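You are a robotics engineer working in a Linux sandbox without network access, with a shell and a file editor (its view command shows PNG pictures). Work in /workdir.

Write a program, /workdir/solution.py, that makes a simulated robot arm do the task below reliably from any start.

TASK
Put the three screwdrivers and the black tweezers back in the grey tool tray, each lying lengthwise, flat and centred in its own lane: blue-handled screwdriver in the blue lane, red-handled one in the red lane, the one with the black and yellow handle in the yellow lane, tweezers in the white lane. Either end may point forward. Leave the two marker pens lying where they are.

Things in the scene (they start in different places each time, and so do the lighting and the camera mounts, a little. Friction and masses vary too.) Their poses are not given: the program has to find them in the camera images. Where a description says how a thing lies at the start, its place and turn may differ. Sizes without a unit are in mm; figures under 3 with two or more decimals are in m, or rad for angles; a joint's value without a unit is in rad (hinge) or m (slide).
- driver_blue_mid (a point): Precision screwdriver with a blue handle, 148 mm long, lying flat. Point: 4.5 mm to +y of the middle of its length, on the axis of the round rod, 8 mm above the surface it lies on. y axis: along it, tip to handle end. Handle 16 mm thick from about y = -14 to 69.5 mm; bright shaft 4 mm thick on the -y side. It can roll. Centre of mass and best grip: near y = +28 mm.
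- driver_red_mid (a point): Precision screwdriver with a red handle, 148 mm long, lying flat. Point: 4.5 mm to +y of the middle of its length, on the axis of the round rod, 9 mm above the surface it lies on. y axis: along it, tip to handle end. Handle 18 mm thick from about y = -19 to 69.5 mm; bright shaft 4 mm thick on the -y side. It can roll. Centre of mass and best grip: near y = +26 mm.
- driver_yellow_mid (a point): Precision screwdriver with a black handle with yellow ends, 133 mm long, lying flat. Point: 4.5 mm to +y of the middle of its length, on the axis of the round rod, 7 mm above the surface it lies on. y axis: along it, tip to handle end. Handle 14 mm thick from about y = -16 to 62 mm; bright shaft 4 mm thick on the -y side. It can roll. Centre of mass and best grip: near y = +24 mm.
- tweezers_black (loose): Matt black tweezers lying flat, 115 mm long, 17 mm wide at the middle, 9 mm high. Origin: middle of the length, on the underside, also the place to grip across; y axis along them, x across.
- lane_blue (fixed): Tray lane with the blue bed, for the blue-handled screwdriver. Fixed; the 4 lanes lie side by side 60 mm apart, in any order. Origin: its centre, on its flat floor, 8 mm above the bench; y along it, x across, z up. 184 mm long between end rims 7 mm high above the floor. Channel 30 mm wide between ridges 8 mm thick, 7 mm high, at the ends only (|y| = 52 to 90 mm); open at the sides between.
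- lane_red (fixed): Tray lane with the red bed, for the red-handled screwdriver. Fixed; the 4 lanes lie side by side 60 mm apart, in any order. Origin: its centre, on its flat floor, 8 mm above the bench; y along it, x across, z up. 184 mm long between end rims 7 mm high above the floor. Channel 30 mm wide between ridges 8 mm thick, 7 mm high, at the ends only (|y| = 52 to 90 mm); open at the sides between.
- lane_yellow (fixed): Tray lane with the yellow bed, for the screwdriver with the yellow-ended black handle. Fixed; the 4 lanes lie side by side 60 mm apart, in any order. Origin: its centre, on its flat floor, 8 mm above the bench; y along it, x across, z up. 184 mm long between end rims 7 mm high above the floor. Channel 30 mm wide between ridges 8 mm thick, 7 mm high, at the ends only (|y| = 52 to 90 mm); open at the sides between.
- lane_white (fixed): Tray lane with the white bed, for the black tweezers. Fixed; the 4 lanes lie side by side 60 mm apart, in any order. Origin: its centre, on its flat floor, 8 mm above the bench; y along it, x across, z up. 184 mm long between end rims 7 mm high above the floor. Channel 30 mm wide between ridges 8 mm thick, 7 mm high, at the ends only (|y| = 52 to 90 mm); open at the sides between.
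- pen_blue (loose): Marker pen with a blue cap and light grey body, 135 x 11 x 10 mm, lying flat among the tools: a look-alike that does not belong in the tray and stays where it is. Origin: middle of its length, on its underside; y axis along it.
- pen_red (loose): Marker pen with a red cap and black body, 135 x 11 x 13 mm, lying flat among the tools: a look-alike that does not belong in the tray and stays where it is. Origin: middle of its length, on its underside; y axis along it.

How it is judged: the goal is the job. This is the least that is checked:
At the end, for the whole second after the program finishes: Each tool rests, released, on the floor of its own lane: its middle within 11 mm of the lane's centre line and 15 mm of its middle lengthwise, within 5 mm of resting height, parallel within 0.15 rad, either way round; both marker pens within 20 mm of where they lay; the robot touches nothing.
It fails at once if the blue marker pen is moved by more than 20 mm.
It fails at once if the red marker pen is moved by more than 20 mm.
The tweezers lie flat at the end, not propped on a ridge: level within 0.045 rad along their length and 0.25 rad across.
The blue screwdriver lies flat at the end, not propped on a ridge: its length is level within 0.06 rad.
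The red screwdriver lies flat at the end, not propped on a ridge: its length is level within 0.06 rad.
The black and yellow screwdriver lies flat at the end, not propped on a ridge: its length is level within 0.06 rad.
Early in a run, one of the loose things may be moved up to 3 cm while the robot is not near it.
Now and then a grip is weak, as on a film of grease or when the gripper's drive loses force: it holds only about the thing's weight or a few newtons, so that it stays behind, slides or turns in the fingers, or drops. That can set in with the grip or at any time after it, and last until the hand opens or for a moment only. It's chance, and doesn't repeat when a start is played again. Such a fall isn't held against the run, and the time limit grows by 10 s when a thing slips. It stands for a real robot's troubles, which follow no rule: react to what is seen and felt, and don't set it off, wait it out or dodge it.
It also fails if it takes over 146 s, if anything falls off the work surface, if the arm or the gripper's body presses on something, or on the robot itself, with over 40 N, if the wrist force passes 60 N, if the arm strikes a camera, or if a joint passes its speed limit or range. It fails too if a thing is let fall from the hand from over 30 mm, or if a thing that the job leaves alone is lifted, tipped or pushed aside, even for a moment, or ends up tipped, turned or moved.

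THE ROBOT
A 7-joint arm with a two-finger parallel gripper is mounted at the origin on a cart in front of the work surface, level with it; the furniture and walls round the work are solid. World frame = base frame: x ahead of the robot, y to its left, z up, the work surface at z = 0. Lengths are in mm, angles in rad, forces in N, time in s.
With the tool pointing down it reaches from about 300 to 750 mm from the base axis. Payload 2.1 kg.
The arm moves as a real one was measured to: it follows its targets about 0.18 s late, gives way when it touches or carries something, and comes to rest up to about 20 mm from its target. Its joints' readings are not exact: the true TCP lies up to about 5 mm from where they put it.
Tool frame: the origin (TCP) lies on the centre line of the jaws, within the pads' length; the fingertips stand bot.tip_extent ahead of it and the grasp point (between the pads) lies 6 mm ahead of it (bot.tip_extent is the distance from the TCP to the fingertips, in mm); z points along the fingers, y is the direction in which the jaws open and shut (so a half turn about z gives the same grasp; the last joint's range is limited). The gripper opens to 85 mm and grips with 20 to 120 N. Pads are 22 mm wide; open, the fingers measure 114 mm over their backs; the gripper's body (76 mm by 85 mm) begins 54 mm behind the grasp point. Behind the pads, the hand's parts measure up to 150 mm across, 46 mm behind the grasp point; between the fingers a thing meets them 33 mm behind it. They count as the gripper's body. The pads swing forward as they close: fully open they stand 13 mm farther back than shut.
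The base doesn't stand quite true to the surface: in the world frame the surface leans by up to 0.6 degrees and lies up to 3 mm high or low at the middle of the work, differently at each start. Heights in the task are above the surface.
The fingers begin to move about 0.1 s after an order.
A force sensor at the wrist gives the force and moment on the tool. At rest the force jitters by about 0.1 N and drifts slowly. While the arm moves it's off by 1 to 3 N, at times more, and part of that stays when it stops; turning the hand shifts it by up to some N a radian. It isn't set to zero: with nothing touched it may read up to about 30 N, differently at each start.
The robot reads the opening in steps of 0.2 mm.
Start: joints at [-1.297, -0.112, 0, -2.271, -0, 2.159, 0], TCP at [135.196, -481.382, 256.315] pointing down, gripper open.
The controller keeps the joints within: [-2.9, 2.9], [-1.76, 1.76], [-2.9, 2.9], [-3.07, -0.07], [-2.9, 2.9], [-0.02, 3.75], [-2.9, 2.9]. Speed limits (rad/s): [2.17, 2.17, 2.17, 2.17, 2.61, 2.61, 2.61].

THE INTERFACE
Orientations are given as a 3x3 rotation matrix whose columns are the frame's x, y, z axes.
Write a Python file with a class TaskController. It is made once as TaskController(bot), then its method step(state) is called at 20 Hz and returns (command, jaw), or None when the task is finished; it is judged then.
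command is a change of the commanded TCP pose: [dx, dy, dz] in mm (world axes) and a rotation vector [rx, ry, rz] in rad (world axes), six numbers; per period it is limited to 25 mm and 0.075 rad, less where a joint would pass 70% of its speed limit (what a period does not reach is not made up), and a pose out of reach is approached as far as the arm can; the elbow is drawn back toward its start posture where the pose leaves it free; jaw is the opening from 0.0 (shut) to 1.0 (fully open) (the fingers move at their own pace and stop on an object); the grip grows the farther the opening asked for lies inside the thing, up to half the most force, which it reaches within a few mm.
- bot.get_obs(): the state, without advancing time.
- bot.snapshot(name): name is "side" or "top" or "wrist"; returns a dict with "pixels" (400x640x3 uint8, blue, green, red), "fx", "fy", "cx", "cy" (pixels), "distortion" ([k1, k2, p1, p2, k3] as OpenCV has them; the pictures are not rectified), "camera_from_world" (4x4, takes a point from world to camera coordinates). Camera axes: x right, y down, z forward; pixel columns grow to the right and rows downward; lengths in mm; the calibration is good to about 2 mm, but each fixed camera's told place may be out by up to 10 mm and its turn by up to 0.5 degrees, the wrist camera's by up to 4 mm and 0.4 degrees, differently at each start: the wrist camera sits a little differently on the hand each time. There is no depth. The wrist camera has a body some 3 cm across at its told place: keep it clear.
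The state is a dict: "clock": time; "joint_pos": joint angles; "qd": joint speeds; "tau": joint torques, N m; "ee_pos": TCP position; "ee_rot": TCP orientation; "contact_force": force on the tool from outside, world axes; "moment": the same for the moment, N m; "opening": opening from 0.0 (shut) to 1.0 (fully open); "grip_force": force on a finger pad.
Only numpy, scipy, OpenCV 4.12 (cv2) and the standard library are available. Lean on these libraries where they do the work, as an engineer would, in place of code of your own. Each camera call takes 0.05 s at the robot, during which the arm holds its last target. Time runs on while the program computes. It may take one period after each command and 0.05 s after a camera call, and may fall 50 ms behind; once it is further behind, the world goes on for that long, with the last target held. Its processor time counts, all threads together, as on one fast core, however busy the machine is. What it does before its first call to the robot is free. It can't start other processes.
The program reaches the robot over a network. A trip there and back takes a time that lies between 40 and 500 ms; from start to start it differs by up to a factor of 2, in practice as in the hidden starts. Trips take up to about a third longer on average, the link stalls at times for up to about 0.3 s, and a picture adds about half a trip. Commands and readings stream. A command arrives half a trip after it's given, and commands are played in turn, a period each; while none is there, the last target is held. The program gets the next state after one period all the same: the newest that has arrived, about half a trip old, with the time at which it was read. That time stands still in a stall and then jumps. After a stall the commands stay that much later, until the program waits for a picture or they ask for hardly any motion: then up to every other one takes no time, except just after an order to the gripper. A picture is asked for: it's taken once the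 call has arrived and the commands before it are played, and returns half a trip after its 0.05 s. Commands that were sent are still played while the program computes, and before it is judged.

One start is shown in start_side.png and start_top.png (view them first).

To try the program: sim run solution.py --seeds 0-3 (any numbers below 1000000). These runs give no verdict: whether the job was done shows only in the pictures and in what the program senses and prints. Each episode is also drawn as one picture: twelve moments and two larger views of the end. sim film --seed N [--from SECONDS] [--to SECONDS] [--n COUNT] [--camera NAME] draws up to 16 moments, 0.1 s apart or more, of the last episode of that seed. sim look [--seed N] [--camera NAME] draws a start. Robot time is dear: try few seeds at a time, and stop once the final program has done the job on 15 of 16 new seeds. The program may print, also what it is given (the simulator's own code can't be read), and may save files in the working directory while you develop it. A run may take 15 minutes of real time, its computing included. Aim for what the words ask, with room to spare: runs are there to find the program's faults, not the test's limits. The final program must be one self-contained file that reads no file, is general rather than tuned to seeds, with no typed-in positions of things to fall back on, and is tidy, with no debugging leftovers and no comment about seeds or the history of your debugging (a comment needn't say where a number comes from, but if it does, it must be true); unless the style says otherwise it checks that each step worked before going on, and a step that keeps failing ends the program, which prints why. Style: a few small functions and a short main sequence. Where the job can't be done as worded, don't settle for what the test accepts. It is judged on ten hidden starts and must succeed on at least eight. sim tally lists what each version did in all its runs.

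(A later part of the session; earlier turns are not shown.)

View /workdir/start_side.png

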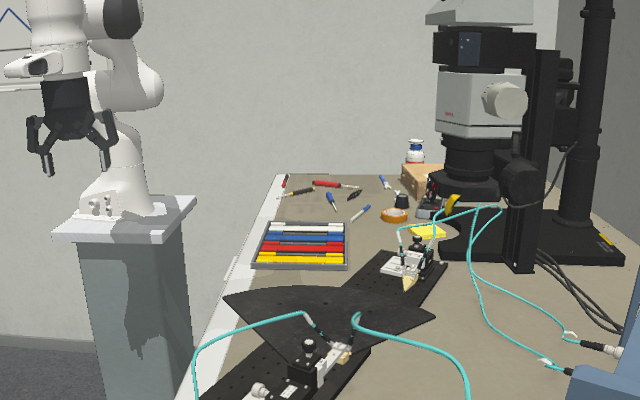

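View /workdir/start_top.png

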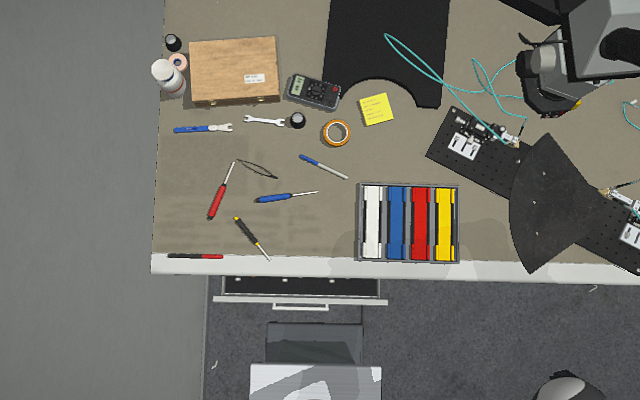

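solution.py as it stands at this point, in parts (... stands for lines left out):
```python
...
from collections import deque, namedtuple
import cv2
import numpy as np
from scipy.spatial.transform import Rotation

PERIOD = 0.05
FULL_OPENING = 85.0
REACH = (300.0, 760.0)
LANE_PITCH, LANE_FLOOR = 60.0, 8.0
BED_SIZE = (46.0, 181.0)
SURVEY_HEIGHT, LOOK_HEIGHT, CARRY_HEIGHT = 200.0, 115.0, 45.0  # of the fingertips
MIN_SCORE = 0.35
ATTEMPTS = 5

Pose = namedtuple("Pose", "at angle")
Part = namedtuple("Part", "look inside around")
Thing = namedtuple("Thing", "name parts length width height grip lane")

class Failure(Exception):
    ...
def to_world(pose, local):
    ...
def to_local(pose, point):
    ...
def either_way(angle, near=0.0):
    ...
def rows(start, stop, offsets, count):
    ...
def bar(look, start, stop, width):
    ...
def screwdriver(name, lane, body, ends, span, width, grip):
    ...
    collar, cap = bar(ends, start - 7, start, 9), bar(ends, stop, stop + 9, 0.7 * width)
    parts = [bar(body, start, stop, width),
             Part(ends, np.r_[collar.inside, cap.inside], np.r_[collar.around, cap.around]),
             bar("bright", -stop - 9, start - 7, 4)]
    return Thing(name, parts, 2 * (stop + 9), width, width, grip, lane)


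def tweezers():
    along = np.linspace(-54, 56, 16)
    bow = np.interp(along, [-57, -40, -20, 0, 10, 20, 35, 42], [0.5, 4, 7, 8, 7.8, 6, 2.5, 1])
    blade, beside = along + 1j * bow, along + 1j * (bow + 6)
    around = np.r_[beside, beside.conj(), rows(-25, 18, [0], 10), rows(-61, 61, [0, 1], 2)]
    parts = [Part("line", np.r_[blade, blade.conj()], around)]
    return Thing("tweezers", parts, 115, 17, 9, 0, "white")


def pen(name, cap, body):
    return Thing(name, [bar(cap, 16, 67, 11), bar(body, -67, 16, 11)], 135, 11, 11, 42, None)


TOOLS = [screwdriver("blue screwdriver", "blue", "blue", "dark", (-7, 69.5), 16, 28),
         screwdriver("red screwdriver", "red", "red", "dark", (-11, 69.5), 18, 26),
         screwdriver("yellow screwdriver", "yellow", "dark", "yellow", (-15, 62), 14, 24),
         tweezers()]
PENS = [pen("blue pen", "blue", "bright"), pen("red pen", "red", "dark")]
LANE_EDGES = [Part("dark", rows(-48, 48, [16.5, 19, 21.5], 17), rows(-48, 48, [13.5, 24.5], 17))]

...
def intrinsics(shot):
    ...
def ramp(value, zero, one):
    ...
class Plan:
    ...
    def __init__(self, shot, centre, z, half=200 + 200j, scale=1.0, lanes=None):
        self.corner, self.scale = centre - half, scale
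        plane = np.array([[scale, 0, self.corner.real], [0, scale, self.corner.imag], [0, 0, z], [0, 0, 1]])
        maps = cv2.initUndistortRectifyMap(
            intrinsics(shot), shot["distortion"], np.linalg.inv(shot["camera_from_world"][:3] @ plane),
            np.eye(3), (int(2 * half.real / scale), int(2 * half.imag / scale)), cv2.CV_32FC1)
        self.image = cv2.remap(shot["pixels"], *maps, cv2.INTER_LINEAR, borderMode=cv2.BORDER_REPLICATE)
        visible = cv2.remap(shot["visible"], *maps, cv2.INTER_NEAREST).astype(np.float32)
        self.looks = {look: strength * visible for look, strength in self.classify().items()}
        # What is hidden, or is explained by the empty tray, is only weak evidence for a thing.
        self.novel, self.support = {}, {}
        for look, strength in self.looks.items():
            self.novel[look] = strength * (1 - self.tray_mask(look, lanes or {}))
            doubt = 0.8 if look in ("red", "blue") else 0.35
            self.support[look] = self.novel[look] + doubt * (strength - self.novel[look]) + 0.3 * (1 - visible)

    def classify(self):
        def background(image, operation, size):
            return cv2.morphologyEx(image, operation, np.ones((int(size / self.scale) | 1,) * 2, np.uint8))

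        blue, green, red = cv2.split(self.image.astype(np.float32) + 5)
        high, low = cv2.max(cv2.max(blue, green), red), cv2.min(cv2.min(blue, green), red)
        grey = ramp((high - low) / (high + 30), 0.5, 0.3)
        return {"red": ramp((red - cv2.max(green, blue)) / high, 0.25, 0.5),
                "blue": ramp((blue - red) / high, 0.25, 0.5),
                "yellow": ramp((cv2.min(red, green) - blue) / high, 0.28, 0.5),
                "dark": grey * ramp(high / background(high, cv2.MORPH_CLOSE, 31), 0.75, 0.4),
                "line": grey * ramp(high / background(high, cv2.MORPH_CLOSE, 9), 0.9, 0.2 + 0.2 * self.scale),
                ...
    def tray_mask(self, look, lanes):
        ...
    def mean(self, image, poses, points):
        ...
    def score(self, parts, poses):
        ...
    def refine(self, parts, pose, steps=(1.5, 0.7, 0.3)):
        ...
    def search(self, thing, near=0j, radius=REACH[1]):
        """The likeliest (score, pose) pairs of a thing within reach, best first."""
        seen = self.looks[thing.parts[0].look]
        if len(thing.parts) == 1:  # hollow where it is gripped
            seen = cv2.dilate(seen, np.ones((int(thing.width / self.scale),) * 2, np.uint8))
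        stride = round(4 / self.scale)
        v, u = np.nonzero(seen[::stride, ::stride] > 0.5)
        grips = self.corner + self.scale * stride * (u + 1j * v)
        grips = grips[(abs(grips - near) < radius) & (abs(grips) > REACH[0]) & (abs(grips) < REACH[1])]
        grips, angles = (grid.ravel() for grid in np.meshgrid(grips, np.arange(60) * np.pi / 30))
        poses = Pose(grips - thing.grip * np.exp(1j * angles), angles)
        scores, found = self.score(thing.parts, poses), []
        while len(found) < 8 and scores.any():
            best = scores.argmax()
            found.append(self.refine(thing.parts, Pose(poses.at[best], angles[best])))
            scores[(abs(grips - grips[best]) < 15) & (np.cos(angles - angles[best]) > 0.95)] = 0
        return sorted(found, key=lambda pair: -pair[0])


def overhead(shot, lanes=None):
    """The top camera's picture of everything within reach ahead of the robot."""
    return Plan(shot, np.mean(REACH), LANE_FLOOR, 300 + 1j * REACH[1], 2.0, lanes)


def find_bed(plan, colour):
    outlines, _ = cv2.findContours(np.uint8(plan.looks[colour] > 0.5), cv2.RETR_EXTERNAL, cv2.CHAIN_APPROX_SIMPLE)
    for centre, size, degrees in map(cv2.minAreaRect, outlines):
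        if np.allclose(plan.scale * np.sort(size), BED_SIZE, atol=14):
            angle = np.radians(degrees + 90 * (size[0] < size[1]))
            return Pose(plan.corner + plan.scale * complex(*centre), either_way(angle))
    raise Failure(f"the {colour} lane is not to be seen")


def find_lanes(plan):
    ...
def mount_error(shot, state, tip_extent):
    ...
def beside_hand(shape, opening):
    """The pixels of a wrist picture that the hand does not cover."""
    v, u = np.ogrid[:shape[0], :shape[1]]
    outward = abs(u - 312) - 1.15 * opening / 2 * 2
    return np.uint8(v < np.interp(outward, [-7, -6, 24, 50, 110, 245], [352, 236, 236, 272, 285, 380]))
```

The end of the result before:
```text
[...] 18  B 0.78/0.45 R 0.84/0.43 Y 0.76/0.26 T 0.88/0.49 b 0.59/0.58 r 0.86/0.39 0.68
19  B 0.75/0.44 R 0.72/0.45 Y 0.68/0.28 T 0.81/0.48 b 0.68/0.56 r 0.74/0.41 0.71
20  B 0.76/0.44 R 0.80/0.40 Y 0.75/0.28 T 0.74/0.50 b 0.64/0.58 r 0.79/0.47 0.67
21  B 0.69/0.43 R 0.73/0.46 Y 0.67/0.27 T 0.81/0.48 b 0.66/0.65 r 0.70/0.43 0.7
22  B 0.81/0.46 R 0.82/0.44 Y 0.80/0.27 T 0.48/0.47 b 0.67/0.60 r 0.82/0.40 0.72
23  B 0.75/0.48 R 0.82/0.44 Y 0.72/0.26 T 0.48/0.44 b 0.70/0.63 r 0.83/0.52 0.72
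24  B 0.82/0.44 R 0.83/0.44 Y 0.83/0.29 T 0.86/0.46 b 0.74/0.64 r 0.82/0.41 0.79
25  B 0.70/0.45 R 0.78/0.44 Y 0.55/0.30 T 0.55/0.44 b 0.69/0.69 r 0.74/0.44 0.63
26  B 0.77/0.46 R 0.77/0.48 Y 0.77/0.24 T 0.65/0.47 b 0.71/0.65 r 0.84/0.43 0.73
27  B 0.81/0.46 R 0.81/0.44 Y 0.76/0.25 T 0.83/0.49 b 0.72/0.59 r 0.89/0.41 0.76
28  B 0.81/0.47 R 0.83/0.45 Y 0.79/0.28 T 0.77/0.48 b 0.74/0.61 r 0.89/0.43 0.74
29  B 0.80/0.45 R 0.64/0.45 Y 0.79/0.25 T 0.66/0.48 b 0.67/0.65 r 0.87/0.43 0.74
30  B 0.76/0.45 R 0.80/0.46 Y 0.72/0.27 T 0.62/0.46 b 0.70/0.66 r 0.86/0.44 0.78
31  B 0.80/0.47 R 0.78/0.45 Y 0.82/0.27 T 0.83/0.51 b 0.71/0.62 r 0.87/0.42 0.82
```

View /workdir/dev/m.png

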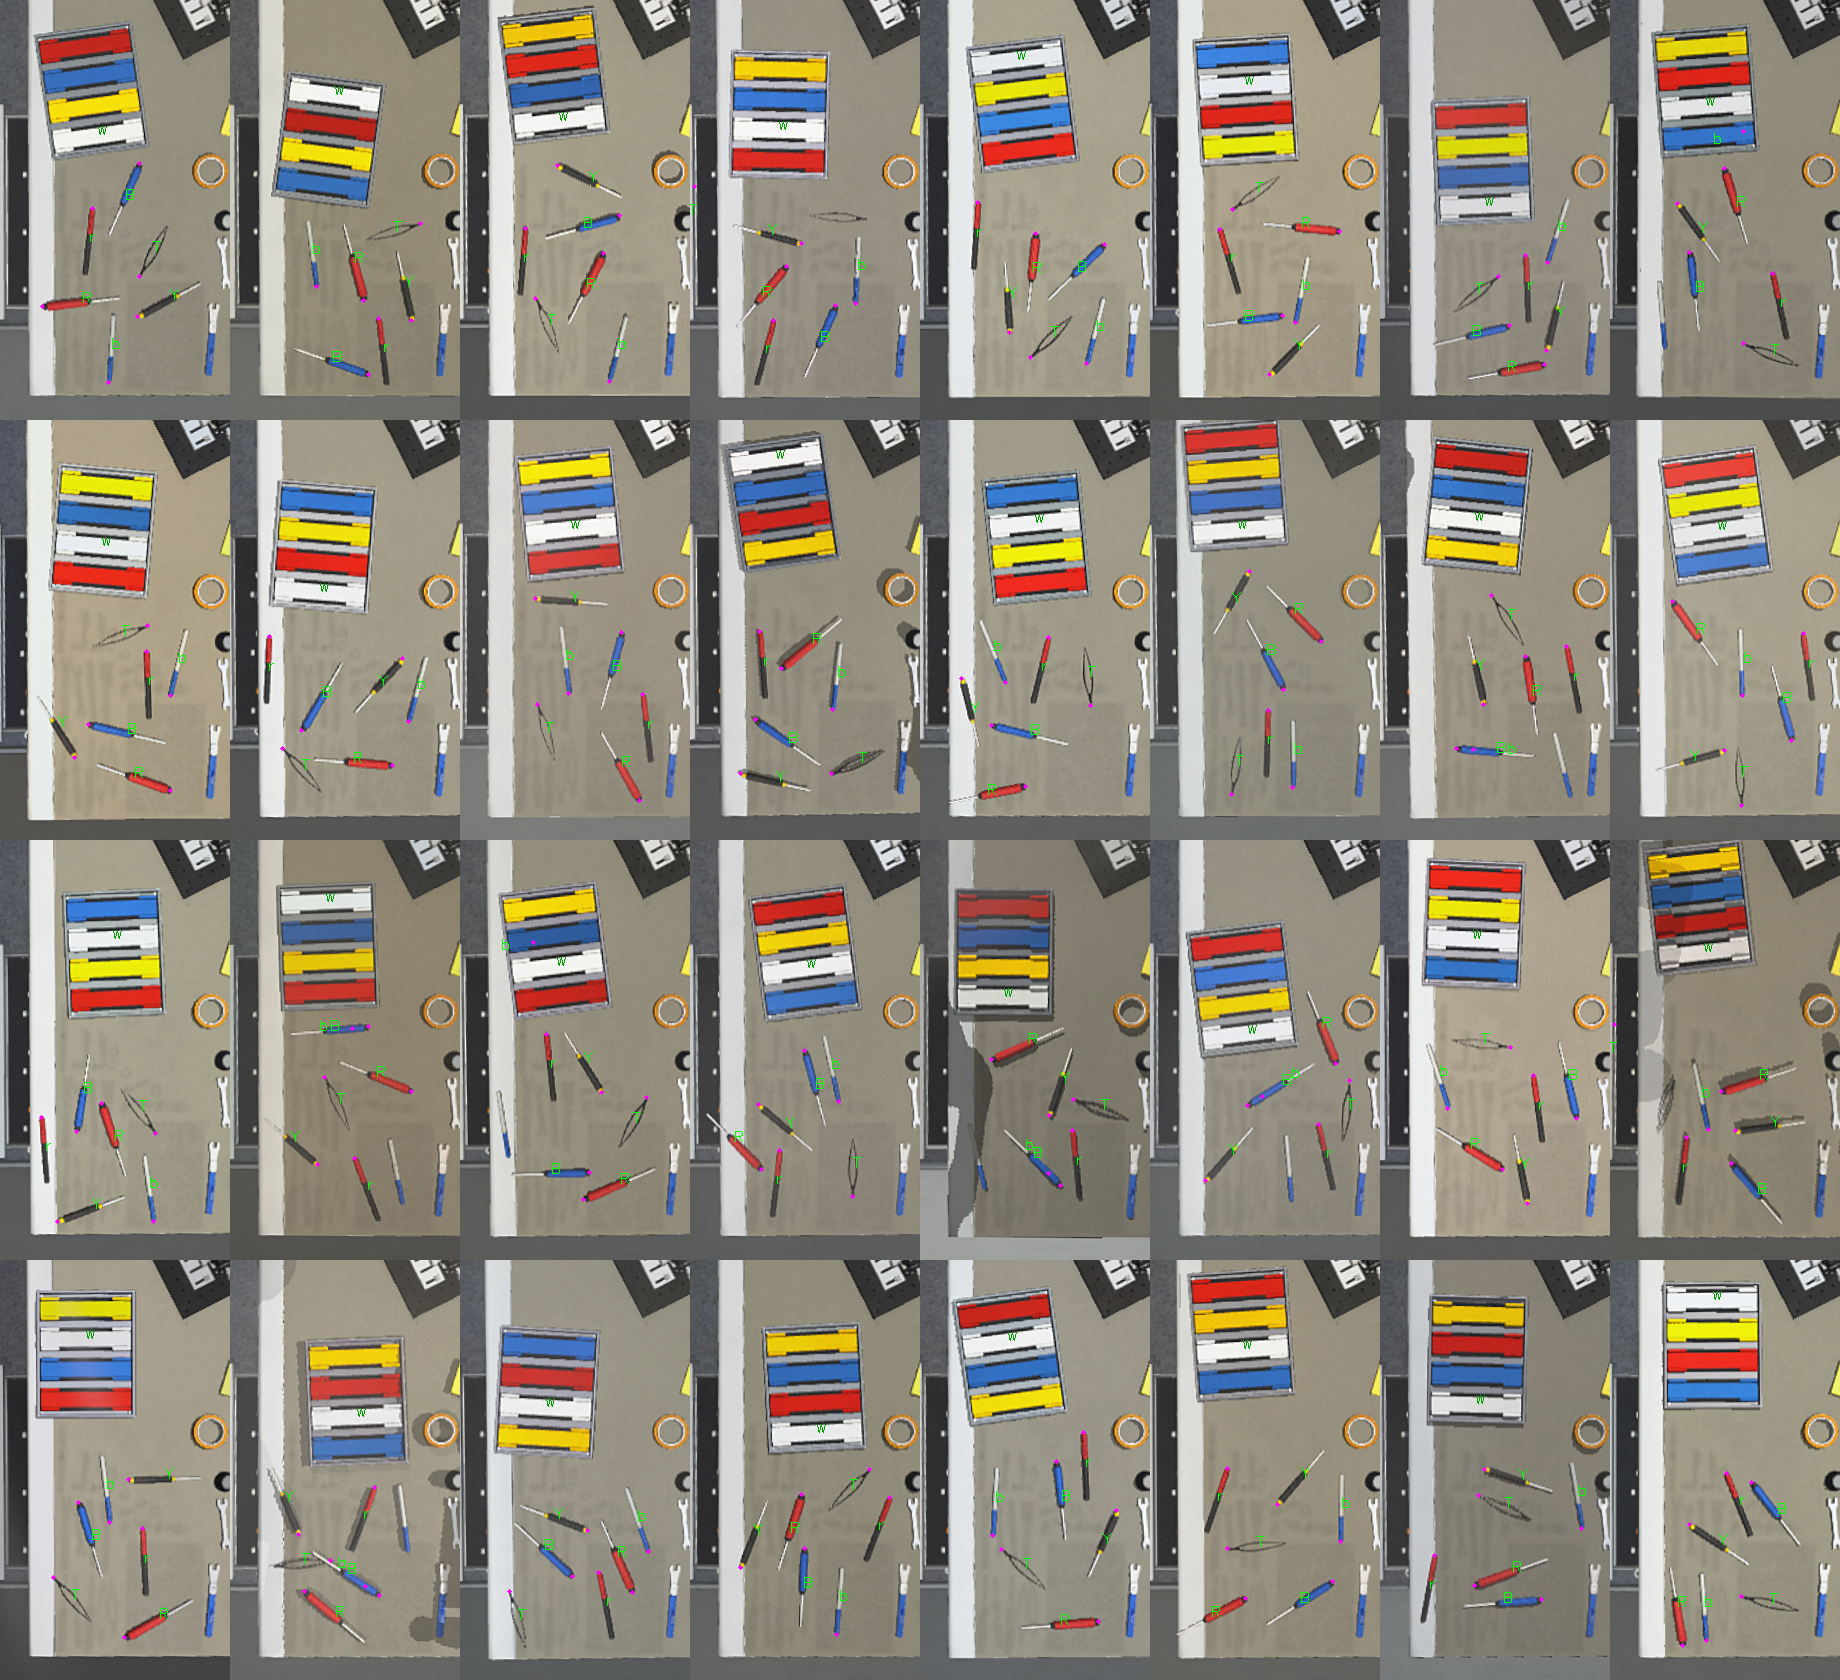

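```bash
cd /workdir; python3 - <<'E'
s=open('solution.py').read()
a=s.index('def tweezers'); b=s.index('TOOLS =')
s=s[:a]+'''def tweezers():
    """Two thin bowed blades with nothing between or beside them."""
    along = np.linspace(-54, 56, 16)
    blade = along + 1j * np.interp(along, [-57, -40, -20, 0, 10, 20, 35, 42], [0.5, 4, 7, 8, 7.8, 6, 2.5, 1])
    around = np.r_[blade + 6j, blade[::2] + 12j, rows(-25, 18, [0], 6), -61, 61]
    parts = [Part("line", blade, around), Part("line", blade.conj(), around.conj())]
    return Thing("tweezers", parts, 115, 17, 9, 0, "white")


def pen(name, cap, body):
    barrel = bar(body, -67, 16, 11)._replace(inside=rows(-65, 14, [3.5], 10))
    return Thing(name, [bar(cap, 16, 67, 11), barrel], 135, 11, 11, 42, None)


'''+s[b:]
s=s.replace('if len(thing.parts) == 1:','if thing.parts[0].look == "line":')
s=s.replace('0.9, 0.2 + 0.2 * self.scale)','0.92, 0.1 + 0.3 * self.scale)')
s=s.replace('doubt = 0.8 if look in ("red", "blue") else 0.35','doubt = 0.6 if look in ("red", "blue", "yellow") else 0.25')
s=s.replace('1.15 * opening / 2 * 2','1.15 * opening').replace('MIN_SCORE = 0.35','MIN_SCORE = 0.42')
s+='''

# ------------------------------------------------------------------------------ motion

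class Arm:
    """Moves the hand, pointing down. A place is (x, y, fingertip height, yaw).

    Methods that take time are generators that yield one (command, jaw) each period.
    """

    WRIST_SLACK = 0.09  # friction holds the last joint about this far short of its target
    DOWN = Rotation.from_euler("x", np.pi)

    def __init__(self, bot):
        self.bot, self.state = bot, bot.get_obs()
        self.sent = self.state["ee_pos"].copy(), Rotation.from_matrix(self.state["ee_rot"])
        self.goal = self.measured()[:4]
        self.recent = deque(maxlen=9)
        self.trim = np.zeros(6)  # added to the goal, against friction and sag
        self.jaw = 1.0
        self.mount = mount_error(bot.snapshot("wrist"), self.state, bot.tip_extent)

    def measured(self):
        """The hand's place, followed by its tilt about x and y."""
        yaw, *tilt = (Rotation.from_matrix(self.state["ee_rot"]) * self.DOWN).as_euler("zxy")
        return np.r_[self.state["ee_pos"] + self.bot.tip_extent * self.state["ee_rot"][:, 2], yaw, tilt]

    @property
    def pose(self):
        x, y, _, yaw = self.measured()[:4]
        return Pose(complex(x, y), yaw)

    @property
    def height(self):
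        return self.measured()[2]

    @property
    def opening(self):
        return self.state["opening"] * FULL_OPENING

    def tick(self, gain=0.08):
        """Command the goal for one period, trimming off errors that mere lag does not explain."""
        self.recent.append(np.r_[self.goal, 0, 0])
        now = self.measured()
        error = np.clip(now, np.min(self.recent, axis=0), np.max(self.recent, axis=0)) - now
        limit = np.array([25, 25, 20, 0.25, 0.06, 0.06])
        self.trim = np.clip(self.trim + gain * error, -limit, limit)
        if abs(error[3]) > 0.015 and np.sign(error[3]) * self.trim[3] < self.WRIST_SLACK and np.any(gain):
            self.trim[3] += 0.03 * np.sign(error[3])
        target = self.recent[-1] + self.trim
        position, rotation = self.sent
        shift = target[:3] + [0, 0, self.bot.tip_extent] - position
        turn = (Rotation.from_euler("zxy", target[3:]) * self.DOWN * rotation.inv()).as_rotvec()
        shift, turn = shift / max(1, np.linalg.norm(shift) / 24), turn / max(1, np.linalg.norm(turn) / 0.07)
        self.sent = position + shift, Rotation.from_rotvec(turn) * rotation
        yield np.r_[shift, turn], self.jaw

    def wait(self, seconds, until=lambda: False, gain=0.08):
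        for _ in range(round(seconds / PERIOD)):
            if until():
                return True
            yield from self.tick(gain)
        return until()

    def move(self, pose, height, speed=230.0, check=lambda: None):
        """Go smoothly along a straight line; `pose` None keeps the place on the bench."""
        start = self.goal.copy()
        at, yaw = pose or (complex(*start[:2]), start[3])
        way = np.array([at.real, at.imag, height, yaw]) - start
        wrist_turn = way[3] - np.angle(at / complex(*start[:2]))
        seconds = 0.3 + max(np.linalg.norm(way[:3]) / speed, abs(way[3]) / 0.9, abs(wrist_turn) / 1.0)
        for phase in np.linspace(0, np.pi, round(seconds / PERIOD) + 1)[1:]:
            self.goal = start + way * (1 - np.cos(phase)) / 2
            check()
            yield from self.tick()

    def settle(self):
        """Wait until the hand is on its goal, most exactly in the direction of the jaws."""
        def miss():
            off = to_local(self.pose, complex(*self.goal[:2]))
            return max(abs(off.real) / 2.5, abs(off.imag) / 1.0, abs(self.goal[3] - self.pose.angle) / 0.025)

        yield from self.wait(0.3)
        yield from self.wait(2.5, lambda: miss() < 1)
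        if miss() > 4:
            raise Failure("the hand does not reach its place")

    def touch_down(self, lowest, check=lambda: None):
        """Sink until something pushes back, then ease off. Returns the height of the touch."""
        forces = deque([self.state["contact_force"][2]], maxlen=20)
        while self.state["contact_force"][2] - np.median(forces) < 2.5:
            if self.goal[2] < lowest - 15:
                raise Failure("no surface was felt")
            forces.append(self.state["contact_force"][2])
            self.goal[2] -= 18 * PERIOD
            check()
            yield from self.tick(np.array([0.08, 0.08, 0, 0.08, 0.08, 0.08]))
        self.goal[2] = self.height
        self.recent.clear()
        return self.height

    def set_jaws(self, width):
        """Move the fingers and wait until they have stopped."""
        self.jaw = width / FULL_OPENING
        before = self.opening
        yield from self.wait(1.2, lambda: abs(self.opening - before) > 1, gain=0)
        while abs(self.opening - before) > 0.3:
            before = self.opening
            yield from self.wait(0.2, gain=0)

    def photo(self, camera="wrist"):
        """A picture taken once the arm is still."""
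        yield from self.wait(0.2, gain=0)
        yield from self.wait(1.5, lambda: np.abs(self.state["qd"]).max() < 0.03, gain=0)
        shot = self.bot.snapshot(camera)
        self.state = self.bot.get_obs()
        shot["visible"] = np.ones(shot["pixels"].shape[:2], np.uint8)
        if camera == "wrist":
            shot["camera_from_world"][:3, 3] += self.mount
            shot["visible"] = beside_hand(shot["pixels"].shape, self.opening)
        return shot


# -------------------------------------------------------------------------------- task

def in_lane(pose, lane):
    off = to_local(lane, pose.at)
    return abs(off.real) < 8 and abs(off.imag) < 6 and abs(either_way(pose.angle - lane.angle)) < 0.08


def on_tray(point, lanes):
    return any(abs(off.real) < 100 and abs(off.imag) < 38 for off in (to_local(lane, point) for lane in lanes.values()))


def hand_pose(pose, along):
    """The hand's pose across a thing, the way round that keeps the last joint well within range."""
    at = to_world(pose, along)
    return Pose(at, either_way(pose.angle, np.angle(at) / 2))


def obstacles(plan, tool, pose, lanes):
    """Points along the tray's ridges and rims and along the things that lie near the tool."""
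    points = [to_world(lane, np.r_[rows(56, 86, [19], 7), rows(-86, -56, [19], 7)]) for lane in lanes.values()]
    tray = Pose(np.mean([lane.at for lane in lanes.values()]), lanes["red"].angle)
    points.append(to_world(tray, np.r_[rows(-96, 96, [122], 40), 1j * rows(-122, 122, [96], 50)]))
    for other in PENS + TOOLS:
        if other is not tool:
            for score, place in plan.search(other, pose.at, 160):
                itself = abs(to_local(pose, to_world(place, other.grip)).imag) < 6
                if score > 0.5 and not itself:
                    points.append(to_world(place, rows(-other.length / 2, other.length / 2, [0], 30)))
                    break
    return np.concatenate(points)


def choose_grip(tool, pose, points):
    """Where along the tool to grip and how wide to open, so that the fingers miss the points."""
    local = to_local(pose, points)

    def merit(choice):
        along, width = choice
        gap = np.hypot(np.maximum(abs(local.real - along) - 11, 0), np.maximum(abs(local.imag) - width / 2 - 9, 0))
        return min(gap.min(), 10) - 0.1 * abs(along - tool.grip) + 0.2 * width

    return max(((tool.grip + shift, tool.width + spare) for shift in range(-32, 33, 4) for spare in (16, 12, 8)),
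               key=merit)


class TaskController:
    def __init__(self, bot):
        cv2.setNumThreads(1)
        self.arm = Arm(bot)
        self.lanes = {}
        self.guesses = {}  # tool name: poses at which to look for it, likeliest first
        self.bench = 0.0  # the bench's height as last felt
        self.script = self.run()

    def step(self, state):
        self.arm.state = state
        return next(self.script, None)

    def run(self):
        try:
            yield from self.survey()
            todo = sorted(TOOLS, key=self.carry_order)
            for _ in range(3):
                for tool in todo:
                    yield from self.put_away(tool)
                todo = yield from self.inspect_tray()
                if not todo:
                    print("All four tools lie in their lanes.")
                    return
            raise Failure("not staying in the lane: " + ", ".join(tool.name for tool in todo))
        except Failure as failure:
            print(f"Stopped: {failure}.")

    def carry_order(self, tool):
        """Farthest lane first, so that no tool is carried over another in the tray."""
        return -abs(self.lanes[tool.lane].at - np.mean([poses[0].at for poses in self.guesses.values() if poses]))

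    def survey(self):
        shot = yield from self.arm.photo("top")
        self.lanes = find_lanes(overhead(shot))
        plan = overhead(shot, self.lanes)
        self.guesses = {tool.name: distinct(plan.search(tool)) for tool in TOOLS}
        self.top_lanes = self.lanes
        self.lanes = find_lanes((yield from self.view_tray()))

    def view_tray(self):
        tray = Pose(np.mean([lane.at for lane in self.lanes.values()]), self.lanes["red"].angle)
        self.arm.jaw = 1.0
        yield from self.arm.move(Pose(to_world(tray, 35), tray.angle), SURVEY_HEIGHT)
        return Plan((yield from self.arm.photo()), tray.at, self.bench + LANE_FLOOR + 4, lanes=self.lanes)

    def inspect_tray(self):
        """The tools that are not seen lying properly in their lanes."""
        plan = yield from self.view_tray()
        wrong = []
        for tool in TOOLS:
            found = plan.search(tool, self.lanes[tool.lane].at, 50)
            if not (found and found[0][0] > MIN_SCORE and in_lane(found[0][1], self.lanes[tool.lane])):
                wrong.append(tool)
        return wrong

    def put_away(self, tool):
        for _ in range(ATTEMPTS):
            plan, pose = yield from self.locate(tool)
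            if in_lane(pose, self.lanes[tool.lane]):
                return
            try:
                held = yield from self.pick(tool, pose, plan)
                yield from self.place(tool, *held)
            except Failure as failure:
                print(f"{tool.name}: {failure}.")
                yield from self.recover(tool)
        raise Failure(f"the {tool.name} could not be put away in {ATTEMPTS} tries")

    def look(self, tool, guess):
        """Measure the tool from straight above it. Returns (plan, pose), or None if it is not there."""
        for _ in range(3):
            hand = hand_pose(guess, 0)
            at = to_world(hand, 30)
            yield from self.arm.move(Pose(at * min(1, (REACH[1] - 20) / abs(at)), hand.angle), LOOK_HEIGHT)
            z = self.bench + tool.height / 2 + LANE_FLOOR * on_tray(guess.at, self.lanes)
            plan = Plan((yield from self.arm.photo()), guess.at, z, lanes=self.lanes)
            found = plan.search(tool, guess.at, 180)
            if not found or found[0][0] < MIN_SCORE:
                return None
            pose = found[0][1]
            if abs(pose.at - guess.at) < 40 and abs(either_way(pose.angle - guess.angle)) < 0.4:
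                break
            guess = pose
        self.guesses[tool.name] = [pose]
        return plan, pose

    def locate(self, tool):
        """Look where the tool should be; failing that, clear the view and ask the top camera."""
        for again in (False, True):
            if again:
                yield from self.arm.move(self.arm.home, SURVEY_HEIGHT)
                plan = overhead((yield from self.arm.photo("top")), self.top_lanes)
                self.guesses[tool.name] = distinct(plan.search(tool))
            for guess in self.guesses[tool.name]:
                seen = yield from self.look(tool, guess)
                if seen:
                    return seen
        raise Failure(f"the {tool.name} cannot be found")

    def pick(self, tool, pose, plan):
        """Grip and lift. Returns the tool's pose in the hand and its axis' height over the fingertips."""
        arm = self.arm
        along, width = choose_grip(tool, pose, obstacles(plan, tool, pose, self.lanes))
        hand = Pose(to_world(pose, along), either_way(pose.angle, arm.goal[3]))
        floor = self.bench + LANE_FLOOR * on_tray(hand.at, self.lanes)
        arm.jaw = width / FULL_OPENING
        yield from arm.move(hand, floor + 28, speed=150)
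        yield from arm.settle()
        touched = yield from arm.touch_down(floor - 12)
        if touched > floor + 12:
            raise Failure("the fingers landed on something")
        if not on_tray(hand.at, self.lanes):
            self.bench = touched
        arm.goal[2] += 2
        yield from arm.wait(1.5, lambda: arm.height > touched + 0.5, gain=np.array([0, 0, 0.15, 0, 0, 0]))
        yield from arm.set_jaws(0)
        self.check_grip(tool)
        held = Pose(to_local(arm.pose, pose.at).real + 0j, pose.angle - hand.angle)
        rise = touched + tool.height / 2 - arm.height
        yield from arm.move(None, self.bench + CARRY_HEIGHT, 80, lambda: self.check_grip(tool))
        return held, rise

    def check_grip(self, tool):
        if self.arm.opening < tool.width - 8:
            raise Failure("it is not in the fingers")

    def place(self, tool, held, rise):
        """Carry the tool over its lane, line the two up by sight, set it down and let go."""
        arm, lane = self.arm, self.lanes[tool.lane]

        def check():
            self.check_grip(tool)
            self.guesses[tool.name] = [Pose(to_world(arm.pose, held.at), arm.pose.angle + held.angle)]

        yield from arm.move(Pose(to_world(lane, -held.at), lane.angle), self.bench + CARRY_HEIGHT, 180, check)
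        yield from arm.settle()
        shot = yield from arm.photo()
        check()
        score, pose = Plan(shot, lane.at, arm.height + rise, 120 + 120j).refine(tool.parts, self.guesses[tool.name][0])
        edges, seen = Plan(shot, lane.at, self.bench + LANE_FLOOR, 120 + 120j).refine(LANE_EDGES, lane)
        self.dbg = (score, to_local(arm.pose, pose.at) - held.at, either_way(pose.angle - arm.pose.angle), edges, to_local(lane, seen.at), seen.angle - lane.angle)
        aside = 1j * to_local(lane, seen.at).imag * (edges > MIN_SCORE)
        yield from arm.move(Pose(to_world(lane, aside - held.at), lane.angle), self.bench + LANE_FLOOR + 20, 60, check)
        yield from arm.settle()
        yield from arm.touch_down(self.bench - 4, check)
        yield from self.release(tool)

    def release(self, tool):
        yield from self.arm.set_jaws(tool.width + 12)
        yield from self.arm.move(None, self.bench + CARRY_HEIGHT, 100)

    def recover(self, tool):
        """Get the hand empty and clear of the bench."""
        arm = self.arm
        if arm.jaw == 0 and arm.opening > 2:
            yield from arm.touch_down(self.bench - 12)
            yield from self.release(tool)
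        yield from arm.move(None, self.bench + CARRY_HEIGHT + 10, 100)
        arm.jaw = 0.5
'''
s=s.replace('''def find_bed(''','''def distinct(found):
    """The poses of the best few finds that lie at different places."""
    poses = []
    for _, pose in found:
        if all(abs(pose.at - other.at) > 70 for other in poses):
            poses.append(pose)
    return poses[:3]


def find_bed(''')
s=s.replace("        self.goal = self.measured()[:4]\n","        self.home, self.goal = self.pose, self.measured()[:4]\n")
open('solution.py','w').write(s)
E
cat > dev/mk.py <<'E'
# builds dev/run.py = solution + logging
import sys
s=open('solution.py').read()+'''
import pickle,os,time
np.set_printoptions(precision=2,suppress=True,linewidth=170)
_C=[None]
def _f(x):
    if isinstance(x,Pose): return f"P({x.at.real:.1f},{x.at.imag:.1f},{x.angle:.3f})"
    if isinstance(x,Thing): return x.name
    if isinstance(x,(tuple,list)): return '['+' '.join(_f(y) for y in x)+']'
    if isinstance(x,(complex,float,int,np.number)): return f"{x:.3g}" if not isinstance(x,complex) else f"{x:.1f}"
    return ''
def _p(*a):
    c=_C[0]; c.txt.append(f"{c.arm.state['clock']:6.1f} "+' '.join(x if isinstance(x,str) else _f(x) for x in a))
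def _w(cls,n,extra=lambda s,a,r:''):
    f=getattr(cls,n)
    def g(s,*a,**k):
        t=_C[0].arm.state['clock']; r=yield from f(s,*a,**k); _p(n,f"{_C[0].arm.state['clock']-t:.1f}s",a,'->',r,extra(s,a,r)); return r
    setattr(cls,n,g)
def _e(s,a,r): return f"err {_f(-to_local(s.pose,complex(*s.goal[:2])))} h {s.height:.1f} yaw {s.pose.angle-s.goal[3]:.3f} tilt {s.measured()[4:]*1000} trim {s.trim} open {s.opening:.1f} F {s.state['grip_force']:.0f}"
for n in('settle','touch_down','set_jaws'): _w(Arm,n,_e)
def _ph(s,a,r): _C[0].pics.append((r,s.state,dict(_C[0].lanes),_C[0].bench)); return f"#{len(_C[0].pics)-1}"
_w(Arm,'photo',_ph)
_w(TaskController,'look',lambda s,a,r: r and 'LANE '+_f(Pose(to_local(s.lanes[a[0].lane],r[1].at),either_way(r[1].angle-s.lanes[a[0].lane].angle))))
_w(TaskController,'pick');_w(TaskController,'recover');_w(TaskController,'inspect_tray');_w(TaskController,'place',lambda s,a,r:getattr(s,'dbg',''))
_s=Plan.search
def _ss(s,t,*a):
    r=_s(s,t,*a)
    if r and r[0][0]>.3: _p('   search',t,r[0],'2nd',([x[0] for x in r if abs(x[1].at-r[0][1].at)>40]+[0])[0], *(['rel',to_local(_C[0].lanes[t.lane],r[0][1].at)] if t.lane else []))
    return r
Plan.search=_ss
_cg=choose_grip
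def choose_grip(*a):
    r=_cg(*a); _p('grip',a[0],r); return r
_T=TaskController
class TaskController(_T):
    def __init__(s,bot):
        s.txt=[];s.pics=[];s.log=[];_C[0]=s; super().__init__(bot)
    def step(s,st):
        try: r=super().step(st)
        except Exception:
            import traceback; print(traceback.format_exc()); r=None
        s.log.append((st,s.arm.goal.copy(),s.arm.trim.copy(),s.arm.jaw))
        if r is not None: r=_hook(s,r)
        if s.pics:
            tag=f"dev/log/{abs(s.pics[0][0]['camera_from_world'][2,3])*100%10000:04.0f}"
            if not hasattr(s,'tag'): s.tag=tag; print(tag); open(tag+'.txt','w')
            if s.txt: open(tag+'.txt','a').write('\\n'.join(s.txt)+'\\n'); s.txt=[]
            if r is None or (st['clock']>144 and not hasattr(s,'sv')): s.sv=1; pickle.dump((s.log,[(a,b,{k:tuple(v) for k,v in c.items()},d) for a,b,c,d in s.pics]),open(tag+'.pkl','wb'))
        return r
def _hook(s,r): return r
'''
if len(sys.argv)>1: s+=open(sys.argv[1]).read()
open('dev/run.py','w').write(s)
E
cat > dev/pics.py <<'E'
import pickle,sys,cv2,numpy as np
log,pics=pickle.load(open(f'dev/log/{sys.argv[1]}.pkl','rb'))
idx=[int(a) for a in sys.argv[2:]] or range(len(pics))
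im=[cv2.putText(pics[i][0]['pixels'].copy(),f"{i} t={pics[i][1]['clock']:.1f}",(5,390),0,.7,(0,255,0),2) for i in idx]
im+=[im[0]*0]*(-len(im)%3)
cv2.imwrite('dev/m.png',np.vstack([np.hstack(im[i:i+3]) for i in range(0,len(im),3)]))
E
mkdir -p dev/log; OPENBLAS_NUM_THREADS=1 python3 dev/t1.py; python3 dev/mk.py; time sim run dev/run.py --seeds 0; cat dev/log/*.txt
```

```text
0  B 0.82/0.39 R 0.81/0.39 Y 0.76/0.30 T 0.93/0.56 b 0.70/0.62 r 0.88/0.37 0.8
1  B 0.81/0.38 R 0.78/0.40 Y 0.79/0.37 T 0.86/0.52 b 0.71/0.64 r 0.84/0.32 0.76
2  B 0.75/0.39 R 0.76/0.40 Y 0.79/0.31 T 0.83/0.54 b 0.68/0.66 r 0.90/0.39 0.77
3  B 0.79/0.40 R 0.76/0.41 Y 0.67/0.29 T 0.65/0.55 b 0.72/0.62 r 0.87/0.37 0.69
4  B 0.83/0.40 R 0.82/0.40 Y 0.77/0.36 T 0.95/0.52 b 0.74/0.63 r 0.91/0.40 0.76
5  B 0.76/0.39 R 0.79/0.42 Y 0.79/0.34 T 0.85/0.54 b 0.73/0.65 r 0.91/0.40 0.71
6  B 0.70/0.39 R 0.81/0.36 Y 0.70/0.32 T 0.86/0.54 b 0.67/0.64 r 0.82/0.31 0.66
7  B 0.82/0.40 R 0.83/0.40 Y 0.81/0.30 T 0.92/0.53 b 0.62/0.47 r 0.90/0.39 0.68
8  B 0.82/0.39 R 0.82/0.39 Y 0.60/0.27 T 0.84/0.53 b 0.70/0.65 r 0.89/0.39 0.64
9  B 0.75/0.39 R 0.78/0.40 Y 0.77/0.34 T 0.90/0.54 b 0.67/0.63 r 0.90/0.38 0.72
10  B 0.74/0.39 R 0.75/0.39 Y 0.69/0.32 T 0.73/0.54 b 0.66/0.65 r 0.79/0.33 0.74
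11  B 0.80/0.39 R 0.82/0.41 Y 0.72/0.32 T 0.68/0.55 b 0.68/0.64 r 0.85/0.44 0.76
12  B 0.77/0.39 R 0.72/0.39 Y 0.67/0.31 T 0.94/0.52 b 0.70/0.65 r 0.90/0.36 0.77
13  B 0.75/0.39 R 0.77/0.40 Y 0.73/0.29 T 0.82/0.54 b 0.70/0.65 r 0.82/0.37 0.71
14  B 0.80/0.41 R 0.83/0.37 Y 0.81/0.32 T 0.89/0.55 b 0.63/0.51 r 0.89/0.39 0.81
15  B 0.67/0.42 R 0.75/0.38 Y 0.62/0.34 T 0.87/0.53 b 0.65/0.64 r 0.80/0.36 0.71
16  B 0.80/0.38 R 0.80/0.39 Y 0.79/0.32 T 0.83/0.55 b 0.68/0.61 r 0.84/0.39 0.77
17  B 0.68/0.37 R 0.73/0.36 Y 0.53/0.26 T 0.78/0.55 b 0.67/0.62 r 0.80/0.32 0.68
18  B 0.78/0.39 R 0.84/0.38 Y 0.76/0.32 T 0.95/0.54 b 0.62/0.50 r 0.91/0.35 0.7
19  B 0.75/0.39 R 0.72/0.38 Y 0.68/0.33 T 0.91/0.52 b 0.66/0.47 r 0.78/0.42 0.76
20  B 0.76/0.39 R 0.80/0.36 Y 0.75/0.33 T 0.85/0.55 b 0.65/0.52 r 0.83/0.40 0.72
21  B 0.69/0.37 R 0.73/0.39 Y 0.67/0.35 T 0.88/0.55 b 0.66/0.63 r 0.73/0.37 0.72
22  B 0.81/0.39 R 0.82/0.40 Y 0.80/0.32 T 0.65/0.53 b 0.68/0.62 r 0.86/0.34 0.77
23  B 0.75/0.42 R 0.82/0.38 Y 0.72/0.31 T 0.52/0.52 b 0.70/0.63 r 0.85/0.43 0.73
24  B 0.82/0.38 R 0.83/0.37 Y 0.83/0.29 T 0.94/0.55 b 0.72/0.61 r 0.86/0.42 0.77
25  B 0.70/0.41 R 0.78/0.39 Y 0.55/0.36 T 0.69/0.51 b 0.68/0.67 r 0.77/0.40 0.67
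26  B 0.77/0.40 R 0.77/0.42 Y 0.77/0.28 T 0.77/0.52 b 0.69/0.66 r 0.88/0.39 0.7
27  B 0.81/0.40 R 0.81/0.37 Y 0.76/0.32 T 0.90/0.52 b 0.71/0.61 r 0.92/0.38 0.8
28  B 0.81/0.41 R 0.83/0.40 Y 0.79/0.33 T 0.88/0.54 b 0.74/0.61 r 0.91/0.41 0.77
29  B 0.80/0.39 R 0.64/0.38 Y 0.79/0.32 T 0.81/0.52 b 0.69/0.64 r 0.90/0.36 0.75
30  B 0.76/0.39 R 0.80/0.39 Y 0.72/0.32 T 0.78/0.49 b 0.67/0.63 r 0.88/0.38 0.78
31  B 0.80/0.40 R 0.78/0.38 Y 0.82/0.29 T 0.92/0.52 b 0.68/0.59 r 0.89/0.41 0.79
seed 0: ran (72.84 s, 1.32 s of it while the program computed)
  peaks (forces smoothed over 0.04 s; joint_speed as a share of its limit): {'wrist_N': 9.92, 'joint_speed': 0.51}
  printed:
    dev/log/0417
    red screwdriver: it is not in the fingers.
    red screwdriver: it is not in the fingers.
    Stopped: the red screwdriver could not be put away in 5 tries.
seed 0 drawn, picture: /workdir/pics/film_11_0.png
1 run
   0.5 photo 0.4s [] ->  #0
   0.5    search blue screwdriver [0.808 P(559.8,17.4,5.113)] 2nd 0.53 rel 33.8+255.9j
   0.5    search red screwdriver [0.815 P(475.2,226.5,3.027)] 2nd 0.609 rel -81.4+509.9j
   0.5    search yellow screwdriver [0.809 P(652.8,219.7,2.644)] 2nd 0.548 rel 95.2+410.1j
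   0.5    search tweezers [0.948 P(619.8,120.0,2.066)] 2nd 0.568 rel 77.6+246.5j
   5.2 photo 1.9s [] ->  #1
   9.3 photo 1.9s [] ->  #2
   9.3    search red screwdriver [0.65 P(481.2,235.7,3.058)] 2nd 0.436 rel -65.4+529.4j
   9.3 look 4.1s [red screwdriver P(475.2,226.5,3.027)] -> [ P(481.2,235.7,3.058)] LANE P(-65.4,529.4,0.042)
   9.3    search blue pen [0.846 P(532.9,318.6,1.681)] 2nd 0.532
   9.3    search red pen [0.401 P(512.4,233.4,3.024)] 2nd 0.362
   9.3    search yellow screwdriver [0.48 P(653.2,220.1,2.644)] 2nd 0.472 rel 107.1+415.5j
   9.3    search tweezers [0.355 P(602.1,123.7,1.622)] 2nd 0.337 rel 68.6+253.5j
   9.3 grip red screwdriver [26 34]
  12.1 settle 1.7s [] ->  err 2.0-0.7j h 24.9 yaw 0.005 tilt [-4.43 -1.24] trim [-1.64  0.14  5.16 -0.11  0.01 -0.01] open 34.0 F 0
  14.1 touch_down 2.0s [-12] -> 5.24 err -6.2-0.0j h 5.2 yaw 0.079 tilt [4.49 1.32] trim [ 4.85  4.06  5.16 -0.06  0.01 -0.01] open 34.0 F 8
  15.0 set_jaws 0.6s [0] ->  err 3.2+0.7j h 9.5 yaw -0.095 tilt [  6.37 -13.35] trim [ 4.85  4.06  6.87 -0.12  0.01 -0.01] open 15.6 F 58
  15.9 pick 6.6s [red screwdriver P(481.2,235.7,3.058) ] -> [P(22.7,0.0,3.142) 4.7] 
  21.9 settle 2.8s [] ->  err 2.5-3.2j h 50.8 yaw -0.082 tilt [-3.86  1.72] trim [-4.24  1.87  8.55  0.06 -0.    0.  ] open 15.6 F 59
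  22.8 photo 0.9s [] ->  #3
  25.8 settle 2.4s [] ->  err 0.0-0.1j h 32.2 yaw 0.001 tilt [-3.45 -4.36] trim [ 7.47 -6.82  0.35 -0.16 -0.01 -0.01] open 15.6 F 59
  27.4 touch_down 1.6s [1.24 ] -> 14.3 err -1.4+0.5j h 14.3 yaw -0.008 tilt [5.6  6.14] trim [ 6.8  -6.28  0.35 -0.16 -0.01 -0.01] open 15.6 F 59
  28.2 set_jaws 0.9s [30] ->  err 0.0-3.1j h 14.7 yaw -0.136 tilt [-1.85  1.8 ] trim [ 6.8  -6.28  0.35 -0.16 -0.01 -0.01] open 30.0 F 0
  28.9 place 13.0s [red screwdriver P(22.7,0.0,3.142) 4.7] ->  [0.548 0.1+3.3j 0.0643 0.474 -4.7+4.5j -0.0221]
  30.5 photo 1.0s [] ->  #4
  30.5    search red screwdriver [0.783 P(477.9,-300.2,2.927)] 2nd 0.55 rel -1.4-2.7j
  30.5 look 1.6s [red screwdriver P(479.3,-290.9,3.047)] -> [ P(477.9,-300.2,2.927)] LANE P(-1.4,-2.7,-0.088)
  30.5    search blue pen [0.571 P(585.3,-250.5,3.128)] 2nd 0.554
  30.5    search red pen [0.479 P(392.1,-284.0,-0.090)] 2nd 0.424
  30.5    search blue screwdriver [0.474 P(561.3,-246.9,2.812)] 2nd 0.443 rel 74.7+0.7j
  30.5    search yellow screwdriver [0.426 P(620.1,-356.5,1.125)] 2nd 0.425 rel 146.8-160.6j
  30.5    search tweezers [0.426 P(618.3,-350.9,1.009)] 2nd 0.426 rel 144.3-215.3j
  30.5 grip red screwdriver [26 26]
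  33.0 settle 1.4s [] ->  err 0.7+0.6j h 40.5 yaw 0.008 tilt [-3.23  0.51] trim [-1.51  0.33  1.97 -0.15 -0.01 -0.01] open 26.0 F 0
  34.5 touch_down 1.5s [1.24] -> 24.1 err -4.1-0.6j h 24.1 yaw -0.087 tilt [-0.12 -0.57] trim [ 2.29 -2.21  1.97 -0.05 -0.01 -0.01] open 26.0 F 2
  36.0 set_jaws 0.8s [0] ->  err 1.3+0.2j h 30.2 yaw -0.000 tilt [-2.76 -9.85] trim [ 2.29 -2.21  7.76 -0.02 -0.01 -0.01] open 0.0 F 0
  36.7 recover 0.6s [red screwdriver] ->  
  37.9 photo 0.5s [] ->  #5
  37.9    search red screwdriver [0.796 P(478.1,-303.6,2.918)] 2nd 0.519 rel -0.7-6.0j
  37.9 look 1.2s [red screwdriver P(477.9,-300.2,2.927)] -> [ P(478.1,-303.6,2.918)] LANE P(-0.7,-6.0,-0.098)
  37.9    search blue pen [0.558 P(579.0,-250.2,3.103)] 2nd 0.555
  37.9    search red pen [0.447 P(372.2,-290.5,6.147)] 2nd 0.424
  37.9    search blue screwdriver [0.479 P(402.8,-221.7,0.011)] 2nd 0.457 rel -85.8+5.8j
  37.9    search yellow screwdriver [0.458 P(617.8,-358.4,1.126)] 2nd 0.457 rel 144.7-162.8j
  37.9    search tweezers [0.438 P(632.7,-319.0,4.375)] 2nd 0.422 rel 154.5-181.9j
  37.9 grip red screwdriver [34 26]
  40.8 settle 1.8s [] ->  err 0.3+0.1j h 40.4 yaw 0.005 tilt [-1.03  1.09] trim [-0.71  0.77  2.95 -0.11 -0.   -0.01] open 26.0 F 0
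  43.0 touch_down 2.2s [1.24] -> 11.7 err -3.9-0.3j h 11.7 yaw -0.072 tilt [-0.35 -0.  ] trim [ 5.88 -4.36  2.95 -0.01 -0.01 -0.01] open 26.0 F 1
  43.9 set_jaws 0.5s [0] ->  err 3.7+0.5j h 16.0 yaw 0.086 tilt [ -3.87 -11.11] trim [ 5.88 -4.36  4.7   0.11 -0.01 -0.01] open 15.4 F 58
  44.7 pick 6.8s [red screwdriver P(478.1,-303.6,2.918) ] -> [P(30.2,0.0,3.142) 4.65] 
  46.5 settle 1.4s [] ->  err -0.5-0.6j h 51.6 yaw -0.004 tilt [1.11 1.38] trim [ 0.39 -1.17  7.52  0.15 -0.    0.01] open 15.4 F 58
  47.3 photo 0.8s [] ->  #6
  48.3 settle 0.4s [] ->  err -2.3+0.1j h 37.4 yaw -0.002 tilt [ 4.99 14.04] trim [ 1.96 -1.3   2.58  0.12 -0.01 -0.  ] open 15.4 F 58
  49.8 touch_down 1.4s [1.24 ] -> 15.8 err 0.9+1.2j h 15.8 yaw 0.038 tilt [-0.33 -0.32] trim [ 1.42 -1.07  2.58 -0.11 -0.01 -0.01] open 15.4 F 58
  50.4 set_jaws 0.6s [30] ->  err 0.1-2.1j h 15.8 yaw -0.085 tilt [-2.45 -2.37] trim [ 1.42 -1.07  2.58 -0.11 -0.01 -0.01] open 30.0 F 0
  51.1 place 6.4s [red screwdriver P(30.2,0.0,3.142) 4.65] ->  [0.575 2.2+3.3j 0.0287 0.464 -3.1+4.2j -0.0283]
  52.7 photo 0.9s [] ->  #7
  52.7    search red screwdriver [0.776 P(481.2,-300.3,2.909)] 2nd 0.591 rel 1.9-2.3j
  52.7 look 1.6s [red screwdriver P(481.3,-290.6,3.071)] -> [ P(481.2,-300.3,2.909)] LANE P(1.9,-2.3,-0.106)
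  52.7    search blue pen [0.553 P(558.2,-256.0,2.965)] 2nd 0.55
  52.7    search red pen [0.461 P(372.4,-291.4,-0.100)] 2nd 0.44
  52.7    search blue screwdriver [0.482 P(565.4,-227.3,3.537)] 2nd 0.437 rel 76.2+20.6j
  52.7    search yellow screwdriver [0.412 P(625.7,-348.1,1.036)] 2nd 0.406 rel 151.2-151.6j
  52.7    search tweezers [0.43 P(584.3,-212.2,1.617)] 2nd 0.404 rel 93.1-82.0j
  52.7 grip red screwdriver [30 26]
  54.5 settle 0.7s [] ->  err 1.2-0.8j h 43.0 yaw 0.019 tilt [-3.59  4.35] trim [ 0.03 -0.81  2.97 -0.11 -0.01 -0.01] open 26.0 F 0
  56.7 touch_down 2.2s [1.24] -> 11.2 err -3.6-0.2j h 11.2 yaw -0.065 tilt [ 0.66 -1.69] trim [ 5.08 -4.07  2.97 -0.04 -0.01 -0.01] open 26.0 F 4
  57.6 set_jaws 0.6s [0] ->  err 3.0+0.4j h 14.6 yaw 0.081 tilt [ -4.49 -10.6 ] trim [ 5.08 -4.07  4.71  0.11 -0.01 -0.01] open 15.6 F 58
  58.3 pick 5.7s [red screwdriver P(481.2,-300.3,2.909) ] -> [P(26.9,0.0,3.142) 5.62] 
  59.2 settle 0.5s [] ->  err 1.8+0.7j h 48.5 yaw 0.023 tilt [ 3.71 -2.23] trim [-1.57 -0.72  6.46 -0.1   0.    0.01] open 15.6 F 58
  59.8 photo 0.6s [] ->  #8
  61.3 settle 0.9s [] ->  err -1.3-0.0j h 35.7 yaw -0.001 tilt [1.86 6.19] trim [ 1.72 -1.09  0.22  0.11 -0.01 -0.  ] open 15.6 F 58
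  62.7 touch_down 1.4s [1.24 ] -> 14.2 err 0.3+2.0j h 14.2 yaw 0.060 tilt [ 0.04 -0.12] trim [ 1.91 -1.74  0.22 -0.1  -0.01 -0.01] open 15.6 F 58
  63.3 set_jaws 0.6s [30] ->  err -0.9-2.2j h 14.3 yaw -0.077 tilt [-4.33 -0.47] trim [ 1.91 -1.74  0.22 -0.1  -0.01 -0.01] open 30.0 F 0
  64.0 place 5.6s [red screwdriver P(26.9,0.0,3.142) 5.62] ->  [0.545 1.6+3.5j 0.0331 0.433 -3.2+2.5j -0.0837]
  65.4 photo 0.7s [] ->  #9
  65.4    search red screwdriver [0.756 P(480.0,-300.3,2.925)] 2nd 0.574 rel 0.7-2.5j
  65.4 look 1.4s [red screwdriver P(480.5,-291.3,3.087)] -> [ P(480.0,-300.3,2.925)] LANE P(0.7,-2.5,-0.091)
  65.4    search blue pen [0.557 P(385.1,-209.8,5.975)] 2nd 0.553
  65.4    search red pen [0.463 P(374.3,-285.6,6.241)] 2nd 0.432
  65.4    search blue screwdriver [0.427 P(405.6,-212.9,5.720)] 2nd 0.417 rel -84.1+14.9j
  65.4    search yellow screwdriver [0.387 P(587.7,-229.7,2.562)] 2nd 0.375 rel 98.7-39.0j
  65.4    search tweezers [0.406 P(585.2,-413.0,4.494)] 2nd 0.381 rel 119.2-281.1j
  65.4 grip red screwdriver [34 26]
  67.7 settle 1.1s [] ->  err -0.6-0.6j h 37.4 yaw 0.023 tilt [-1.6   0.03] trim [-0.23 -0.28  2.29 -0.15 -0.01 -0.01] open 26.0 F 0
  69.2 touch_down 1.5s [1.24] -> 23.7 err -2.9-1.3j h 23.7 yaw -0.092 tilt [-0.54 -0.63] trim [ 1.2  -1.84  2.29 -0.04 -0.01 -0.01] open 26.0 F 1
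  70.7 set_jaws 0.7s [0] ->  err 1.0-0.9j h 30.5 yaw -0.018 tilt [ -5.84 -10.34] trim [ 1.2  -1.84  9.36 -0.04 -0.01 -0.01] open 0.0 F 0
  71.4 recover 0.7s [red screwdriver] ->  

real	1m46.770s
user	0m0.047s
sys	0m0.009s
```

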